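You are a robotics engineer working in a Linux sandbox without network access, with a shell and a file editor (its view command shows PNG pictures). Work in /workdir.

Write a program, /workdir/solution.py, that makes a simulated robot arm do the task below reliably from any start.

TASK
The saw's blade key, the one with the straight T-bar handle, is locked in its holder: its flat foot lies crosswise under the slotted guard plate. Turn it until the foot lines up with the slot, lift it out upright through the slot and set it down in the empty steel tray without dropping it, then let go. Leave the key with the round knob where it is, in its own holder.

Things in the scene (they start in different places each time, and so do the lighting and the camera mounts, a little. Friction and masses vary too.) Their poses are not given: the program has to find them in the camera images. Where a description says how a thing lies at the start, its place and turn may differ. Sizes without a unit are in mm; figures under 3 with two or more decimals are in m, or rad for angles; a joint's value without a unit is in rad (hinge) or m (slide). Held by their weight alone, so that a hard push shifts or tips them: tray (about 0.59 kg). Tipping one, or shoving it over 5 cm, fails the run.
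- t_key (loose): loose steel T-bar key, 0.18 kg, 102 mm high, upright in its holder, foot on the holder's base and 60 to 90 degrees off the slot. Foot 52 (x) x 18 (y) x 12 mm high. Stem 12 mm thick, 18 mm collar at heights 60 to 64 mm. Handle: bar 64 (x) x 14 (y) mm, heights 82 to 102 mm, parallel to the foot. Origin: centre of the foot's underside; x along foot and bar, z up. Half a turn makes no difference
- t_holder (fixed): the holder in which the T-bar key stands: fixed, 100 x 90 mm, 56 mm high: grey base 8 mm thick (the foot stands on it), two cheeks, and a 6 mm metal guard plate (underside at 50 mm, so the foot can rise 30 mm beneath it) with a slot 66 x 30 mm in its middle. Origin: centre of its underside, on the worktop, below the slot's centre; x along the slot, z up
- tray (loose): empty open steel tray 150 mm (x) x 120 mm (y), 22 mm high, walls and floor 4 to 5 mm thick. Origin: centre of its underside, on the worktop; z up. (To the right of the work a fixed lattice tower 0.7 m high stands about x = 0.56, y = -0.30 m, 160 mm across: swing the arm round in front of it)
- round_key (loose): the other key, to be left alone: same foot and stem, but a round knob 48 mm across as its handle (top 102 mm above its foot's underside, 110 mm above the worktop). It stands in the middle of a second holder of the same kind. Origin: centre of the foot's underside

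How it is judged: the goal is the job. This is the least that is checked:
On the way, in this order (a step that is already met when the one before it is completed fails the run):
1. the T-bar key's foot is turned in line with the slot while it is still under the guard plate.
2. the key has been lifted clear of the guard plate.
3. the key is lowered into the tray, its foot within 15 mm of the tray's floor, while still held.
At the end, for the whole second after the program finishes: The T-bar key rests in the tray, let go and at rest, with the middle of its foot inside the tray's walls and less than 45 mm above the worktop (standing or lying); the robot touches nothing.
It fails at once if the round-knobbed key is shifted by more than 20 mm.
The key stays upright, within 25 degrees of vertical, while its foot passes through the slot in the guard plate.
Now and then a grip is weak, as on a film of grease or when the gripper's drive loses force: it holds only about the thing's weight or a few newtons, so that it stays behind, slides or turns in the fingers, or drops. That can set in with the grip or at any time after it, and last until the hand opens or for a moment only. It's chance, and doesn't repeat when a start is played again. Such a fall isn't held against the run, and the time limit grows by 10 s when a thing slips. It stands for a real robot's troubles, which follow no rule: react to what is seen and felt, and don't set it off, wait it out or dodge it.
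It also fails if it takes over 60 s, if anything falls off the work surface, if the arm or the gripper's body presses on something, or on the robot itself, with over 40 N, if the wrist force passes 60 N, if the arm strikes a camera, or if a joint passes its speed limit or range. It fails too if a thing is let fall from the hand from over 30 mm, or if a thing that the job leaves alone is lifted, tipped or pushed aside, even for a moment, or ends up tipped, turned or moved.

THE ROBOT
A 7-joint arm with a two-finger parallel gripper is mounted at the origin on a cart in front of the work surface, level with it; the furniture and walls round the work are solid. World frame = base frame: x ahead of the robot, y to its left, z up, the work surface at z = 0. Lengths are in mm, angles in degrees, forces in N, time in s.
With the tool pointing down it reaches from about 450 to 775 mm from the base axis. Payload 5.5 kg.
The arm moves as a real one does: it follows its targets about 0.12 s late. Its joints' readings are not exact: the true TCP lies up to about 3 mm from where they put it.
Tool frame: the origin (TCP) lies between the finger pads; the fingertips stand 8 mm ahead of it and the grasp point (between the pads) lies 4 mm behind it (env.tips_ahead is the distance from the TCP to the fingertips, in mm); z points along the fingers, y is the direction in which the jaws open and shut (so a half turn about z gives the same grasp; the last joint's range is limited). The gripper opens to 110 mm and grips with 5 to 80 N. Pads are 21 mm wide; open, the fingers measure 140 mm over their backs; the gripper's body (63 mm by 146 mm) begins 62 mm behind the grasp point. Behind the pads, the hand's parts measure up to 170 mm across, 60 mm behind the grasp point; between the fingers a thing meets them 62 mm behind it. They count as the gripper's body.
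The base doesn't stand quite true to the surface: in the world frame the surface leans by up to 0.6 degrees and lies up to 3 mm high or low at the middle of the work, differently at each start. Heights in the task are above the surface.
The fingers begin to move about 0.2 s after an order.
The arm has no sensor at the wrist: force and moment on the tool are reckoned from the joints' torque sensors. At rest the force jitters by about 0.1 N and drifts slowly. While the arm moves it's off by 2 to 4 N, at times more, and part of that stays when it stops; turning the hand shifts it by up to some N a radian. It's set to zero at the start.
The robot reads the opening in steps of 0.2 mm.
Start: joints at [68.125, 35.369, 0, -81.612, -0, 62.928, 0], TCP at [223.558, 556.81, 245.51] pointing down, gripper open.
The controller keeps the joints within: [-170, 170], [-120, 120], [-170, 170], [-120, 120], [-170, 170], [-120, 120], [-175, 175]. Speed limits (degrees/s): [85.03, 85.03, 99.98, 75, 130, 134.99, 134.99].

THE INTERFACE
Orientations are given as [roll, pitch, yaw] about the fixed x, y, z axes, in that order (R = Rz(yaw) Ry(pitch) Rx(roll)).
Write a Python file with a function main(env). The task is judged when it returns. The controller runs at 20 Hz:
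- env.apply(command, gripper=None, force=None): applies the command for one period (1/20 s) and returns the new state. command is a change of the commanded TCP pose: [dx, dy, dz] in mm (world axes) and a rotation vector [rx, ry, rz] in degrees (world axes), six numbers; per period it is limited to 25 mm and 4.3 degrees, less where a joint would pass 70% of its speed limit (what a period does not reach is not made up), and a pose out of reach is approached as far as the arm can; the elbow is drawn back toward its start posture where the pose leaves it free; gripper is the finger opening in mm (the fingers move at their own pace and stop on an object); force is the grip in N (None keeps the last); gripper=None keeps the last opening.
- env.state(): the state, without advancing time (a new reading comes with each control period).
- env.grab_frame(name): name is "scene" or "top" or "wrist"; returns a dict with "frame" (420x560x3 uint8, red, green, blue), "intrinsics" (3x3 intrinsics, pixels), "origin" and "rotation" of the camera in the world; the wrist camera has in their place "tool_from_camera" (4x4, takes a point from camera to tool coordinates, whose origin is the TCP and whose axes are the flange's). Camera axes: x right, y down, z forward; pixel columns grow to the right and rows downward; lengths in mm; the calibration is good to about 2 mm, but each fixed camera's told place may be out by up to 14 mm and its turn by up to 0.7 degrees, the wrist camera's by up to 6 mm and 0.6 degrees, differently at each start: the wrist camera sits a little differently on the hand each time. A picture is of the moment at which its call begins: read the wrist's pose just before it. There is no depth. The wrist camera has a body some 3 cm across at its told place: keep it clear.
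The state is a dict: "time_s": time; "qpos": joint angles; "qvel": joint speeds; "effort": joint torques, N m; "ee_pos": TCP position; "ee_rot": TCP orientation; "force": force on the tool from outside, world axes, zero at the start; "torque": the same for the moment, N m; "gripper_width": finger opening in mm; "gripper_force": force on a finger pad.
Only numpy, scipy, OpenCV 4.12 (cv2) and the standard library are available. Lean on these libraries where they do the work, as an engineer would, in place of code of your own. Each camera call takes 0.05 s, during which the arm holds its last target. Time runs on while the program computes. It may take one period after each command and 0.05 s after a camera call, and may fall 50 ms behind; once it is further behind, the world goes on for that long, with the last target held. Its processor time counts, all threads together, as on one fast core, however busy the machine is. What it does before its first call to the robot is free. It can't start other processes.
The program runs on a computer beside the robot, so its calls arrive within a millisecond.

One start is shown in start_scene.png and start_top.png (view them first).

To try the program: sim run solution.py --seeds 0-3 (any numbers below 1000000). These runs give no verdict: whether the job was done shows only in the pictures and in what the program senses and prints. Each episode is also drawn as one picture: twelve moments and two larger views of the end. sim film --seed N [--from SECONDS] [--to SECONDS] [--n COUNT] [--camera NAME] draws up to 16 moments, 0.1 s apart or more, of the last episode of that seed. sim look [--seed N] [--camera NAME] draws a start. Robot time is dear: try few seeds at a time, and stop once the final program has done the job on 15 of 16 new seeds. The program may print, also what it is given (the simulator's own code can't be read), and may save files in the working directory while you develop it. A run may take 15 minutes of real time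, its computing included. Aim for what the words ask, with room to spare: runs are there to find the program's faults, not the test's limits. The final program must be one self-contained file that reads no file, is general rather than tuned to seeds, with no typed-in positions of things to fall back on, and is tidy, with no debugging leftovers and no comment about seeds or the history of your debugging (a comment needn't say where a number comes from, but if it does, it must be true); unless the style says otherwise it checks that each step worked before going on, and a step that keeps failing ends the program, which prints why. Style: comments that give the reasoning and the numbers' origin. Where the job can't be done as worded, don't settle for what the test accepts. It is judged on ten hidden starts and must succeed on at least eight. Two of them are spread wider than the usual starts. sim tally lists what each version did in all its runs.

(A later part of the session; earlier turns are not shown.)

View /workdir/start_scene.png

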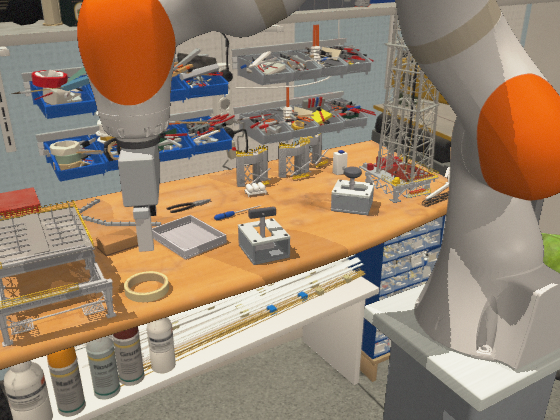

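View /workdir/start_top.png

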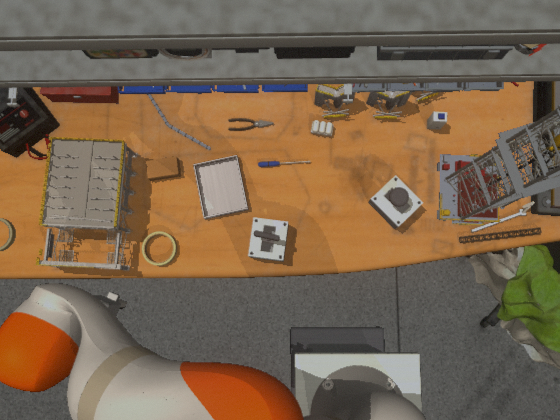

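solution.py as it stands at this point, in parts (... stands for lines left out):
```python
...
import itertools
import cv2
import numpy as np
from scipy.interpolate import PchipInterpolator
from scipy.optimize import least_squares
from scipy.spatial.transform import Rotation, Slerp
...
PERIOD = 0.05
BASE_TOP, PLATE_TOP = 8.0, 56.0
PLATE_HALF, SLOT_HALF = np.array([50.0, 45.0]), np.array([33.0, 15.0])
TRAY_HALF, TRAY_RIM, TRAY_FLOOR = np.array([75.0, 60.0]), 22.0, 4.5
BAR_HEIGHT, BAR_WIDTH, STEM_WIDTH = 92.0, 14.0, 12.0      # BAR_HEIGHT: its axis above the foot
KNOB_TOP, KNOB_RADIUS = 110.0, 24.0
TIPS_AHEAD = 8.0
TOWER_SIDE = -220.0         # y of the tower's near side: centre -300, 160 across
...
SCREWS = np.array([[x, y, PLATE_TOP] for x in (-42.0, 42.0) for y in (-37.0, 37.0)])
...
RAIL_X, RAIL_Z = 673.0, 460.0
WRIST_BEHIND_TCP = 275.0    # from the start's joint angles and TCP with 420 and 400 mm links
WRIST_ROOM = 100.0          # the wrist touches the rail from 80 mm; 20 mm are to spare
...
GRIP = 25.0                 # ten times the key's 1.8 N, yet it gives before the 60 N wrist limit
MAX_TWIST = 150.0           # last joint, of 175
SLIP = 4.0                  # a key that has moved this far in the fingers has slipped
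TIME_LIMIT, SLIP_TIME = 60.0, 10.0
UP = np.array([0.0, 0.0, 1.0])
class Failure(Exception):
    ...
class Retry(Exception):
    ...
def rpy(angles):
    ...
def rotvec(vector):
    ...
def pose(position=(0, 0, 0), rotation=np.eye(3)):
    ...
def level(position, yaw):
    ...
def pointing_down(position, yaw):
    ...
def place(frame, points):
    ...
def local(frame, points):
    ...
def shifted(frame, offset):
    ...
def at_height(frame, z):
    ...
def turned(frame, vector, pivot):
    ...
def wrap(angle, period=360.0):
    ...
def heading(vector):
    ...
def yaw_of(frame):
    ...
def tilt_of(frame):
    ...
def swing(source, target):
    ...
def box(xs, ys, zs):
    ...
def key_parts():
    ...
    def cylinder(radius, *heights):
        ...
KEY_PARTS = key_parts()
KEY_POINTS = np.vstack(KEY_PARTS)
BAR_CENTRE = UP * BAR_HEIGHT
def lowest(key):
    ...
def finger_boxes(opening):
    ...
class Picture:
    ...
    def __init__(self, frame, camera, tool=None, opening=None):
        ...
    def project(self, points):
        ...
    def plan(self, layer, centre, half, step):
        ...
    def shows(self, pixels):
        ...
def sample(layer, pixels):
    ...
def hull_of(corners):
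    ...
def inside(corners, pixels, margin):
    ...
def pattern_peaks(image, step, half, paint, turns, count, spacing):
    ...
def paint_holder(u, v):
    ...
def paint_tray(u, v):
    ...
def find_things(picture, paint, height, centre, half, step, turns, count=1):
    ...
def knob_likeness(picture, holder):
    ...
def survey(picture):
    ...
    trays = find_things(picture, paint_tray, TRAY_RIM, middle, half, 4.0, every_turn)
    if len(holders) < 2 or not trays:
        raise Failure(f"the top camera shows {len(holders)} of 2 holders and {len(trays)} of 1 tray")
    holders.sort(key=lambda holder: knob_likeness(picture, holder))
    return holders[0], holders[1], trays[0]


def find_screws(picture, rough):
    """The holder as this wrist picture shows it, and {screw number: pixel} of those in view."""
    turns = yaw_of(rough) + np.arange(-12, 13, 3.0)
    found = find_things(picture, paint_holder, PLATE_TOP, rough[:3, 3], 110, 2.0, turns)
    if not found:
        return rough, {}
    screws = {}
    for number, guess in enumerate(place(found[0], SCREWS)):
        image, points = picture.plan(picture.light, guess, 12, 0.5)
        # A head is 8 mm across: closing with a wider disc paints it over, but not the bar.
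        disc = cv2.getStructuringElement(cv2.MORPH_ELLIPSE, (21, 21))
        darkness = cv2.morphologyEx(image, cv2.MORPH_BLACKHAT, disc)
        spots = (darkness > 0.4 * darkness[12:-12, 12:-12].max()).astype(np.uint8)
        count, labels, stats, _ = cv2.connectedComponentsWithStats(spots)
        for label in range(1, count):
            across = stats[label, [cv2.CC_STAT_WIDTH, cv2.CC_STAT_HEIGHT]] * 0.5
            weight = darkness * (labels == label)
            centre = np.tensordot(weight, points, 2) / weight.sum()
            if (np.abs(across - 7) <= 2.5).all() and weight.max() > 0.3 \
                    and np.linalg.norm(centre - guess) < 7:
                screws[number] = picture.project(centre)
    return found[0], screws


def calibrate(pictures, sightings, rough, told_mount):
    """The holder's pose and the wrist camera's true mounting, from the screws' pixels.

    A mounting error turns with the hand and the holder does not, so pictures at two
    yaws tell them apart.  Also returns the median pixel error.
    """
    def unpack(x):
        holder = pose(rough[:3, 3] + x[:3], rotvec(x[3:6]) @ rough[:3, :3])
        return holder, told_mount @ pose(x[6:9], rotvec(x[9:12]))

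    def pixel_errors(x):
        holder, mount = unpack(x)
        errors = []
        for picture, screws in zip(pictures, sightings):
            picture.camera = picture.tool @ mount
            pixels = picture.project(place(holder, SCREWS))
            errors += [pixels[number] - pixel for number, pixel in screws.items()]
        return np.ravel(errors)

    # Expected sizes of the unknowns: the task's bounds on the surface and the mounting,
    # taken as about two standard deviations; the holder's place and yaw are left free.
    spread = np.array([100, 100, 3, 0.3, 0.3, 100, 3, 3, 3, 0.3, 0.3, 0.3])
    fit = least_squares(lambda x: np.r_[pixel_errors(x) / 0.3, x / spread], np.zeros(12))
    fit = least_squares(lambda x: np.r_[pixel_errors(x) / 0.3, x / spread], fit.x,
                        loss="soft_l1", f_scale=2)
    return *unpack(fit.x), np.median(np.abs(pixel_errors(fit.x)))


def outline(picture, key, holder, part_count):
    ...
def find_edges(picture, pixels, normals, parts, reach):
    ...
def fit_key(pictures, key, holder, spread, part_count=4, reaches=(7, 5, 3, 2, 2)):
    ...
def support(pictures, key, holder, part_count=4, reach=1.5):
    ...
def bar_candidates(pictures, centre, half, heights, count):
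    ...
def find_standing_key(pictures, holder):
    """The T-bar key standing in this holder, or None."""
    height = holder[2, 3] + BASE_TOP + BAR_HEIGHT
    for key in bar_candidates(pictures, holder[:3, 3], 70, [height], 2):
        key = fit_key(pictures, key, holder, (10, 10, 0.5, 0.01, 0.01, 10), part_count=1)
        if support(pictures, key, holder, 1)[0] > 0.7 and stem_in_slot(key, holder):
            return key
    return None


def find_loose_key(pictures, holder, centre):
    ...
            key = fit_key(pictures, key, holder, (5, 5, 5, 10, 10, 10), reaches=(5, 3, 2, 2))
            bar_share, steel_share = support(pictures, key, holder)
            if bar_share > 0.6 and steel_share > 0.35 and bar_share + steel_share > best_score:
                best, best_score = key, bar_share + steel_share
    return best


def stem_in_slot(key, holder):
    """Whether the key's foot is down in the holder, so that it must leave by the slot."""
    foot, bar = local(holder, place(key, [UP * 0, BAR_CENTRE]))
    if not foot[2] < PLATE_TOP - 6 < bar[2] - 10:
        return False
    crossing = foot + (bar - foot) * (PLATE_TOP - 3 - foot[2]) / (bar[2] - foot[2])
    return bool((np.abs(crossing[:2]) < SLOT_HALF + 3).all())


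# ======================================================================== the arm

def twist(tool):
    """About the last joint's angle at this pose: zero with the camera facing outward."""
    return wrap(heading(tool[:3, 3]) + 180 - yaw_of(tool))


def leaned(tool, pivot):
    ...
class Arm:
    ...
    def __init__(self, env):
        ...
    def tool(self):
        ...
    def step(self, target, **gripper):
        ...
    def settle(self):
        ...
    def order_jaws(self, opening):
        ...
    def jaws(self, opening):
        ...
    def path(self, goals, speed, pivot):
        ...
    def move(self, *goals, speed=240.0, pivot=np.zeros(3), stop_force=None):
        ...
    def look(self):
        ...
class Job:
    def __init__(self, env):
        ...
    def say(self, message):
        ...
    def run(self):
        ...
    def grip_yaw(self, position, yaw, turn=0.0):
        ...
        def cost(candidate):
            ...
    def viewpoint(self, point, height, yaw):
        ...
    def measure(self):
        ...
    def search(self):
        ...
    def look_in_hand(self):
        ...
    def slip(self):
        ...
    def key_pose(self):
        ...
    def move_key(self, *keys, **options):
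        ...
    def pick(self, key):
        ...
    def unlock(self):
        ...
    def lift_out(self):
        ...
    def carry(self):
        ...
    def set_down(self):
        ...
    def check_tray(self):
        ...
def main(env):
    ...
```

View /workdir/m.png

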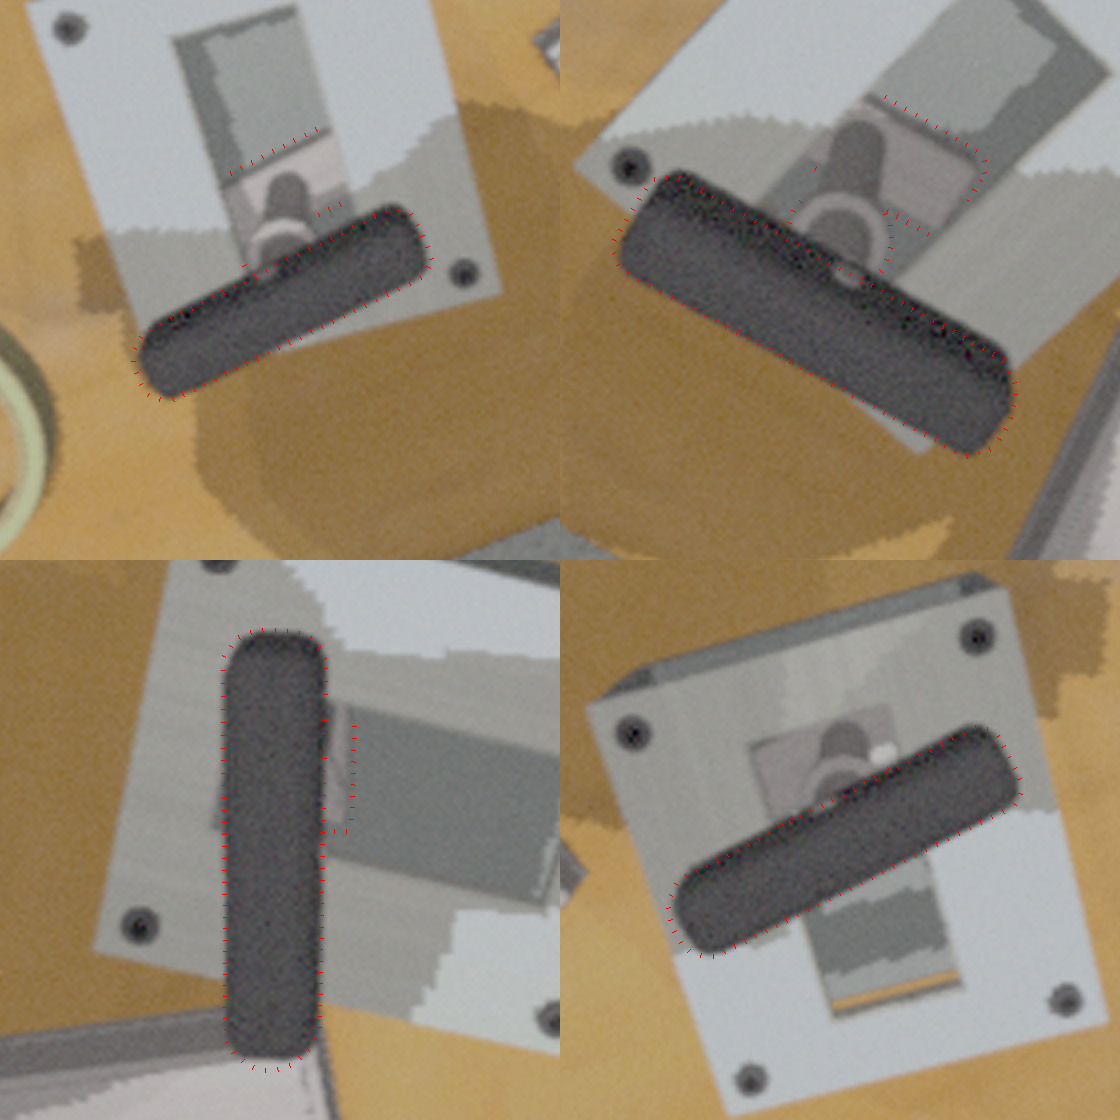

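```bash
cd /workdir; python3 - <<'E'
s=open('solution.py').read()
a=s.index('def find_screws');b=s.index('def calibrate')
s=s[:a]+'''def find_screws(picture, rough):
    """The holder as this wrist picture shows it, and {screw number: pixel} of those in view."""
    step = 0.6
    image, points = picture.plan(picture.light, rough[:3, 3] + UP * PLATE_TOP, 100, step)
    # A head is 8 mm across: closing with a 10 mm disc paints it over, but not the 14 mm bar.
    disc = cv2.getStructuringElement(cv2.MORPH_ELLIPSE, (17, 17))
    darkness = cv2.morphologyEx(image, cv2.MORPH_BLACKHAT, disc)
    _, labels, stats, _ = cv2.connectedComponentsWithStats((darkness > 0.25).astype(np.uint8))
    spots = []
    for label, (left, top, width, height, area) in enumerate(stats):
        if abs(width * step - 7.5) < 2.5 and abs(height * step - 7.5) < 2.5 and area > 0.6 * width * height:
            window = np.s_[top:top + height, left:left + width]
            weight = np.minimum(darkness[window] - 0.25, 0.25) * (labels[window] == label)
            spots.append(np.tensordot(weight, points[window], 2) / weight.sum())
    # Try every spot as every screw, at yaws near the rough one; the bar may hide one or two.
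    best = (0, rough, {})
    for spot, screw, turn in itertools.product(spots, SCREWS, np.arange(-12, 13, 2.0)):
        rotation = rotvec([0, 0, yaw_of(rough) + turn])
        holder = pose(spot - rotation @ screw, rotation)
        gaps = np.linalg.norm(place(holder, SCREWS)[:, None] - spots, axis=2)
        score = np.clip(1 - (gaps.min(axis=1) / 6) ** 2, 0, 1).sum()
        if score > max(best[0], 1.5) and np.linalg.norm(holder[:3, 3] - rough[:3, 3]) < 50:
            best = (score, holder, {number: picture.project(spots[row.argmin()])
                                    for number, row in enumerate(gaps) if row.min() < 6})
    return best[1:]


'''+s[b:]
a=s.index('def stem_in_slot');b=s.index('# ======================================================================== the arm')
s=s[:a]+'''def in_holder(key, holder):
    """Whether the key stands, or leans, with its foot under the guard plate."""
    bar = local(holder, place(key, BAR_CENTRE))
    return bool((np.abs(bar[:2]) < PLATE_HALF - 4).all() and tilt_of(key) < 35
                and bar[2] < PLATE_TOP + BAR_HEIGHT - 15)


'''+s[b:]
s=s.replace('stem_in_slot','in_holder')
open('solution.py','w').write(s)
E
sed -i '/^for n in/,+2d; /k2/d; s/,t4\]/]/' t.py; python3 t.py
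cat > harness.py <<'E'

# ---------------- development harness (appended to a copy of the solution)
import pickle
np.set_printoptions(precision=2,suppress=True,linewidth=200)
_main=main
class Rec:
    def __init__(s,env): s.env=env;s.log=[];s.fr=[];s.hook=None
    def state(s): return s.env.state()
    def apply(s,c,**k):
        if s.hook: k=s.hook(s,k) or k
        r=s.env.apply(c,**k);s.log.append(r);return r
    def grab_frame(s,n):
        st=s.env.state();f=s.env.grab_frame(n);s.fr.append((n,st,f));return f
_init=Job.__init__
def init(self,env):
    env.job=self;_init(self,env)
Job.__init__=init
def main(env):
    r=Rec(env)
    if 'HOOK' in globals(): r.hook=HOOK
    try: _main(r)
    finally:
        tag=int(abs(r.fr[0][2]['origin'][0]*1000))%100000
        j=r.job
        print('tag',tag)
        pickle.dump(dict(log=r.log,fr=r.fr,mount=j.arm.mount,**{k:v for k,v in vars(j).items() if k!='arm'}),open(f'd/r_{tag}{globals().get("SUF","")}.pkl','wb'))
E
cat solution.py harness.py > dev.py; sim run dev.py --seeds 2
```

```text
[3, 3] [512.52 365.57   4.51] 171.16676785495082 [ -76.91   -3.73 -125.  ] 0.046151215025176384 [19.84 -2.34  8.07] 94.0614488062347 [0.97 0.6 ] [0.13 0.04 0.08]
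[3, 4] [512.27 365.71   4.53] 171.149602552053 [ -77.03   -3.25 -125.  ] 0.05569000118478584 [19.99 -2.44  8.81] 93.34442746127156 [0.95 0.55] [0.08 0.03 0.08]
[4, 4] [512.44 365.76   4.55] 171.15044670809428 [ -77.27   -3.8  -125.02] 0.03707404320664409 [19.85 -2.59  8.5 ] 93.36605874039658 [0.99 0.31] [0.08 0.03 0.06]
[3, 3, 4, 4] [512.34 365.77   4.59] 171.14125392860413 [ -77.21   -3.44 -124.97] 0.061673075265574084 [19.93 -2.45  8.71] 93.4760600169745 [0.98 0.59] [0.15 0.04 0.11]
seed 2: ran (26.43 s, 1.08 s of it while the program computed)
  peaks (forces smoothed over 0.04 s; joint_speed as a share of its limit): {'wrist_N': 25.75, 'joint_speed': 0.54}
  printed:
      6.7 s  holder at [581.  19.  -1.], key -63 degrees off the slot
     10.8 s  gripped, 13.8 mm wide
     14.9 s  turned [0.82 0.21 2.14]
     17.4 s  lifted [1.22 0.03 2.6 ]
     20.8 s  carried [1.85 0.06 5.13]
     23.1 s  down True 1.8418936195027742
     25.1 s  done: the key rests in the tray
    tag 15175
seed 2 drawn, picture: /workdir/pics/film_4_2.png
1 run
```

View /workdir/pics/film_4_2.png

```bash
cd /workdir; cat > v.py <<'E'
from solution import *
import pickle,sys
np.set_printoptions(precision=2,suppress=True,linewidth=160)
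def load(tag):
    D=pickle.load(open(f'd/r_{tag}.pkl','rb'));P=[]
    for n,s,f in D['fr']:
        if n=='wrist':
            tool=pose(s['ee_pos'],rpy(s['ee_rot']));P.append(Picture(f,tool@D['mount'],tool,s['gripper_width']));P[-1].t=s['time_s']
    return D,P
def draw(p,k,ho,z=2,half=None):
    im=cv2.resize((255*(p.image[...,::-1]/255.)**.6).astype('u1'),None,fx=z,fy=z,interpolation=cv2.INTER_CUBIC)
    if k is not None:
        _,px,n,pa=outline(p,k,ho,4)
        for q in px: cv2.circle(im,tuple(((q+.5)*z-.5).round().astype(int)),1,(0,0,255),-1)
    return im
def grid(ims,c):
    ims=ims+[ims[0]*0]*(-len(ims)%c);cv2.imwrite('m.png',np.vstack([np.hstack(ims[i:i+c]) for i in range(0,len(ims),c)]))
def trace(D,a,b,k=1):
    for l in D['log'][::k]:
        if a<=l['time_s']<=b: print(round(l['time_s'],2),l['ee_pos'],l['force'],round(l['gripper_width'],1),round(l['gripper_force'],1))
E
python3 - <<'E'
from v import *
D,P=load(15175)
grid([draw(p,p.tool@D['seen_in_hand'],D['holder'],3)[450:1080,600:1040] for p in P[2:]],3)
print(D['in_hand'],D['seen_in_hand'])
trace(D,9.5,21,5);trace(D,22,23.5)
E
```

View /workdir/m.png

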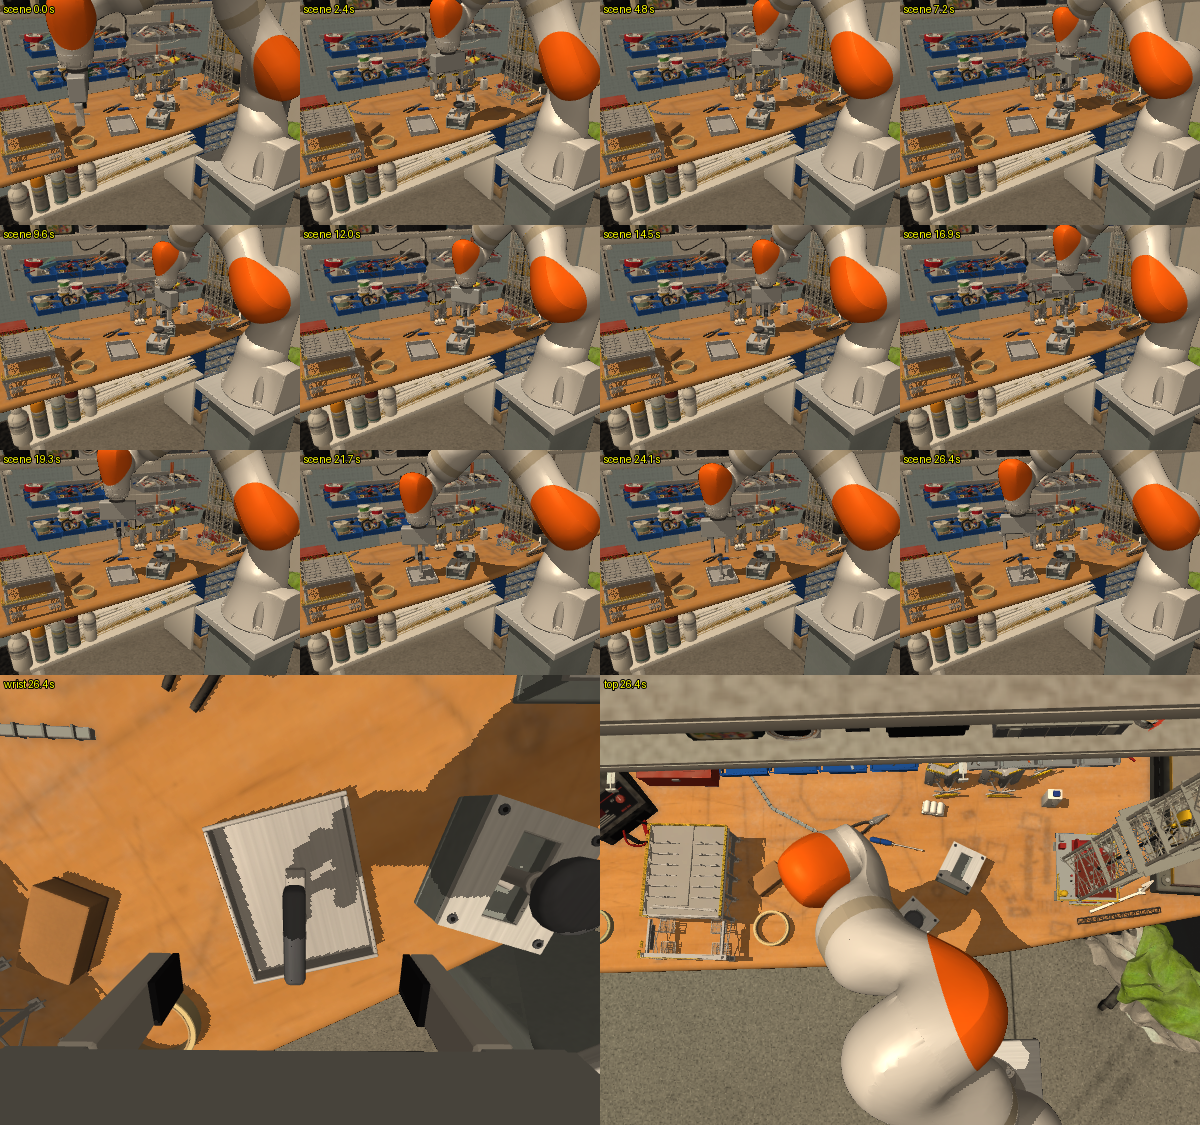

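```text
[[ 1.    0.   -0.    0.  ]
 [ 0.   -1.    0.   -0.  ]
 [-0.    0.   -1.   86.01]
 [ 0.    0.    0.    1.  ]] [[ 1.   -0.   -0.01 -0.61]
 [-0.   -1.    0.    0.26]
 [-0.01 -0.   -1.   82.93]
 [ 0.    0.    0.    1.  ]]
9.53 [581.78  18.14  93.88] [-3.53 -0.74  0.31] 44.0 0.0
9.78 [581.78  18.15  93.88] [-3.55 -0.61  0.14] 44.0 0.0
10.03 [581.78  18.15  93.87] [-3.66 -0.66  0.39] 44.0 0.0
10.28 [581.78  18.16  93.87] [-3.52 -0.52  0.13] 44.0 0.0
10.53 [581.79  18.15  93.88] [-3.65 -0.77  0.09] 44.0 0.0
10.78 [581.81  18.15  93.89] [-3.18 -0.26  0.31] 13.8 25.0
11.08 [581.65  18.15  97.52] [-2.54 -0.11 -2.38] 13.8 25.0
11.33 [581.14  18.89 103.24] [-3.32  0.05 -1.49] 13.8 25.0
11.58 [580.85  19.2  103.32] [-3.11  0.54 -3.97] 13.8 25.0
11.83 [580.8   19.19 103.27] [-2.65 -0.06 -2.06] 13.8 25.0
12.08 [580.81  19.17 103.28] [-2.22 -1.59 -3.83] 13.8 25.0
12.33 [580.87  19.14 103.32] [-1.62 -1.75 -2.49] 13.8 25.0
12.58 [580.86  19.17 103.33] [-1.83 -1.87 -2.28] 13.8 25.0
12.83 [580.86  19.17 103.33] [-1.83 -1.77 -2.19] 13.8 25.0
13.08 [580.86  19.17 103.33] [-1.72 -1.97 -2.44] 13.8 25.0
13.33 [580.86  19.17 103.34] [-2.04 -1.96 -2.15] 13.8 25.0
13.58 [580.86  19.19 103.35] [-2.34 -1.78 -2.8 ] 13.8 25.0
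13.83 [580.91  19.16 103.38] [-0.99 -1.71 -3.3 ] 13.8 25.0
14.08 [580.91  19.17 103.39] [-1.12 -1.54 -3.51] 13.8 25.0
14.33 [580.91  19.17 103.39] [-1.   -1.4  -3.37] 13.8 25.0
14.58 [580.91  19.17 103.4 ] [-0.96 -1.52 -3.69] 13.8 25.0
14.83 [580.91  19.18 103.4 ] [-0.96 -1.55 -3.6 ] 13.8 25.0
15.13 [580.83  19.17 104.52] [-2.24 -1.3  -4.  ] 13.8 25.0
15.38 [580.53  19.17 115.94] [-1.16 -0.74 -1.85] 13.8 25.0
15.63 [580.12  19.16 130.23] [-2.87 -1.   -2.78] 13.8 25.0
15.88 [579.19  19.17 144.52] [-2.63  0.17 -2.07] 13.8 25.0
16.13 [579.05  19.17 158.78] [-2.79 -1.29 -2.65] 13.8 25.0
16.38 [579.08  19.17 166.12] [-2.01 -1.51 -2.96] 13.8 25.0
16.63 [579.03  19.18 166.36] [-1.64 -1.18 -3.1 ] 13.8 25.0
16.88 [579.03  19.17 166.37] [-1.58 -1.6  -3.23] 13.8 25.0
17.13 [579.02  19.18 166.37] [-1.45 -1.6  -3.38] 13.8 25.0
17.38 [579.03  19.17 166.37] [-1.64 -1.5  -3.41] 13.8 25.0
17.68 [578.78  19.17 172.1 ] [-2.23 -1.08 -7.06] 13.8 25.0
17.93 [579.36  19.58 217.14] [-2.44 -2.95 -0.01] 13.8 25.0
18.18 [571.77  46.98 220.94] [-2.04 -2.41 -1.23] 13.8 25.0
18.43 [553.61 114.89 221.05] [-2.18 -2.45 -0.98] 13.8 25.0
18.68 [530.88 198.19 221.02] [-1.42 -1.41 -1.82] 13.8 25.0
18.93 [510.98 270.39 221.02] [-2.08 -1.   -1.23] 13.8 25.0
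19.18 [501.44 305.19 220.6 ] [-2.74  0.83 -1.15] 13.8 25.0
19.43 [501.33 307.38 181.19] [-1.54 -0.1  -0.39] 13.8 25.0
19.68 [500.67 307.01 129.42] [-2.6  -2.02 -4.7 ] 13.8 25.0
19.93 [500.91 307.13 126.04] [-1.69 -1.69 -2.02] 13.8 25.0
20.18 [500.92 307.14 126.01] [-2.04 -1.39 -2.1 ] 13.8 25.0
20.43 [500.92 307.15 126.01] [-1.78 -1.54 -2.03] 13.8 25.0
20.68 [500.92 307.14 126.  ] [-1.76 -1.53 -2.17] 13.8 25.0
20.98 [500.94 307.15 125.7 ] [-1.68 -1.37 -1.91] 13.8 25.0
22.03 [500.92 307.15 101.66] [-2.15 -2.07 -0.99] 13.8 25.0
22.08 [500.93 307.15 101.36] [-1.69 -2.02 -1.27] 13.8 25.0
22.13 [500.93 307.15 100.95] [-1.78 -1.64 -0.69] 13.8 25.0
22.18 [500.93 307.15 100.43] [-2.4  -0.85 -0.74] 13.8 25.0
22.23 [500.92 307.15  99.87] [-1.95 -0.9  -0.73] 13.8 25.0
22.28 [500.91 307.15  99.29] [-1.87 -0.82 -0.39] 13.8 25.0
22.33 [500.91 307.14  98.69] [-1.97 -1.26 -1.11] 13.8 25.0
22.38 [500.92 307.14  98.11] [-1.4  -1.47 -0.87] 13.8 25.0
22.43 [500.93 307.14  97.52] [-2.35 -2.45 -1.33] 13.8 25.0
22.48 [500.92 307.14  96.92] [-2.62 -2.72 -1.48] 13.8 25.0
22.53 [500.91 307.14  96.32] [-2.5  -2.52 -1.84] 13.8 25.0
22.58 [500.92 307.14  95.73] [-2.72 -3.1  -2.  ] 13.8 25.0
22.63 [500.91 307.14  95.13] [-2.94 -2.62 -1.88] 13.8 25.0
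22.68 [500.91 307.15  94.54] [-2.84 -2.26 -1.63] 13.8 25.0
22.73 [500.91 307.14  93.95] [-2.85 -2.31 -1.  ] 13.8 25.0
22.78 [500.91 307.14  93.35] [-3.04 -2.18 -1.1 ] 13.8 25.0
22.83 [500.92 307.15  92.76] [-3.17 -1.76 -1.28] 13.8 25.0
22.88 [500.91 307.14  92.16] [-2.32 -1.92 -1.32] 13.8 25.0
22.93 [500.94 307.24  91.74] [-7.29 -1.81 22.4 ] 13.8 25.0
22.98 [501.04 307.43  91.64] [-8.01 -1.63 29.63] 13.8 25.0
23.03 [501.06 307.43  91.79] [-6.05 -2.73 14.34] 13.8 25.0
23.08 [501.08 307.35  91.86] [-4.08 -1.93  7.27] 13.8 25.0
23.13 [501.05 307.32  91.88] [-3.78 -1.72  5.25] 13.8 25.0
23.18 [501.05 307.3   91.89] [-3.37 -1.53  4.62] 13.8 25.0
23.23 [501.04 307.3   91.9 ] [-3.34 -1.49  4.4 ] 13.8 25.0
23.28 [501.04 307.29  91.89] [-3.49 -1.61  4.44] 13.8 25.0
23.33 [501.02 307.27  91.84] [-2.84 -1.61  1.41] 23.0 0.0
23.38 [501.   307.24  91.81] [-2.88 -1.54  1.14] 36.1 0.0
23.43 [500.99 307.24  91.8 ] [-2.9  -1.61  1.12] 41.1 0.0
23.48 [500.99 307.24  91.8 ] [-3.03 -1.64  1.31] 43.1 0.0
```

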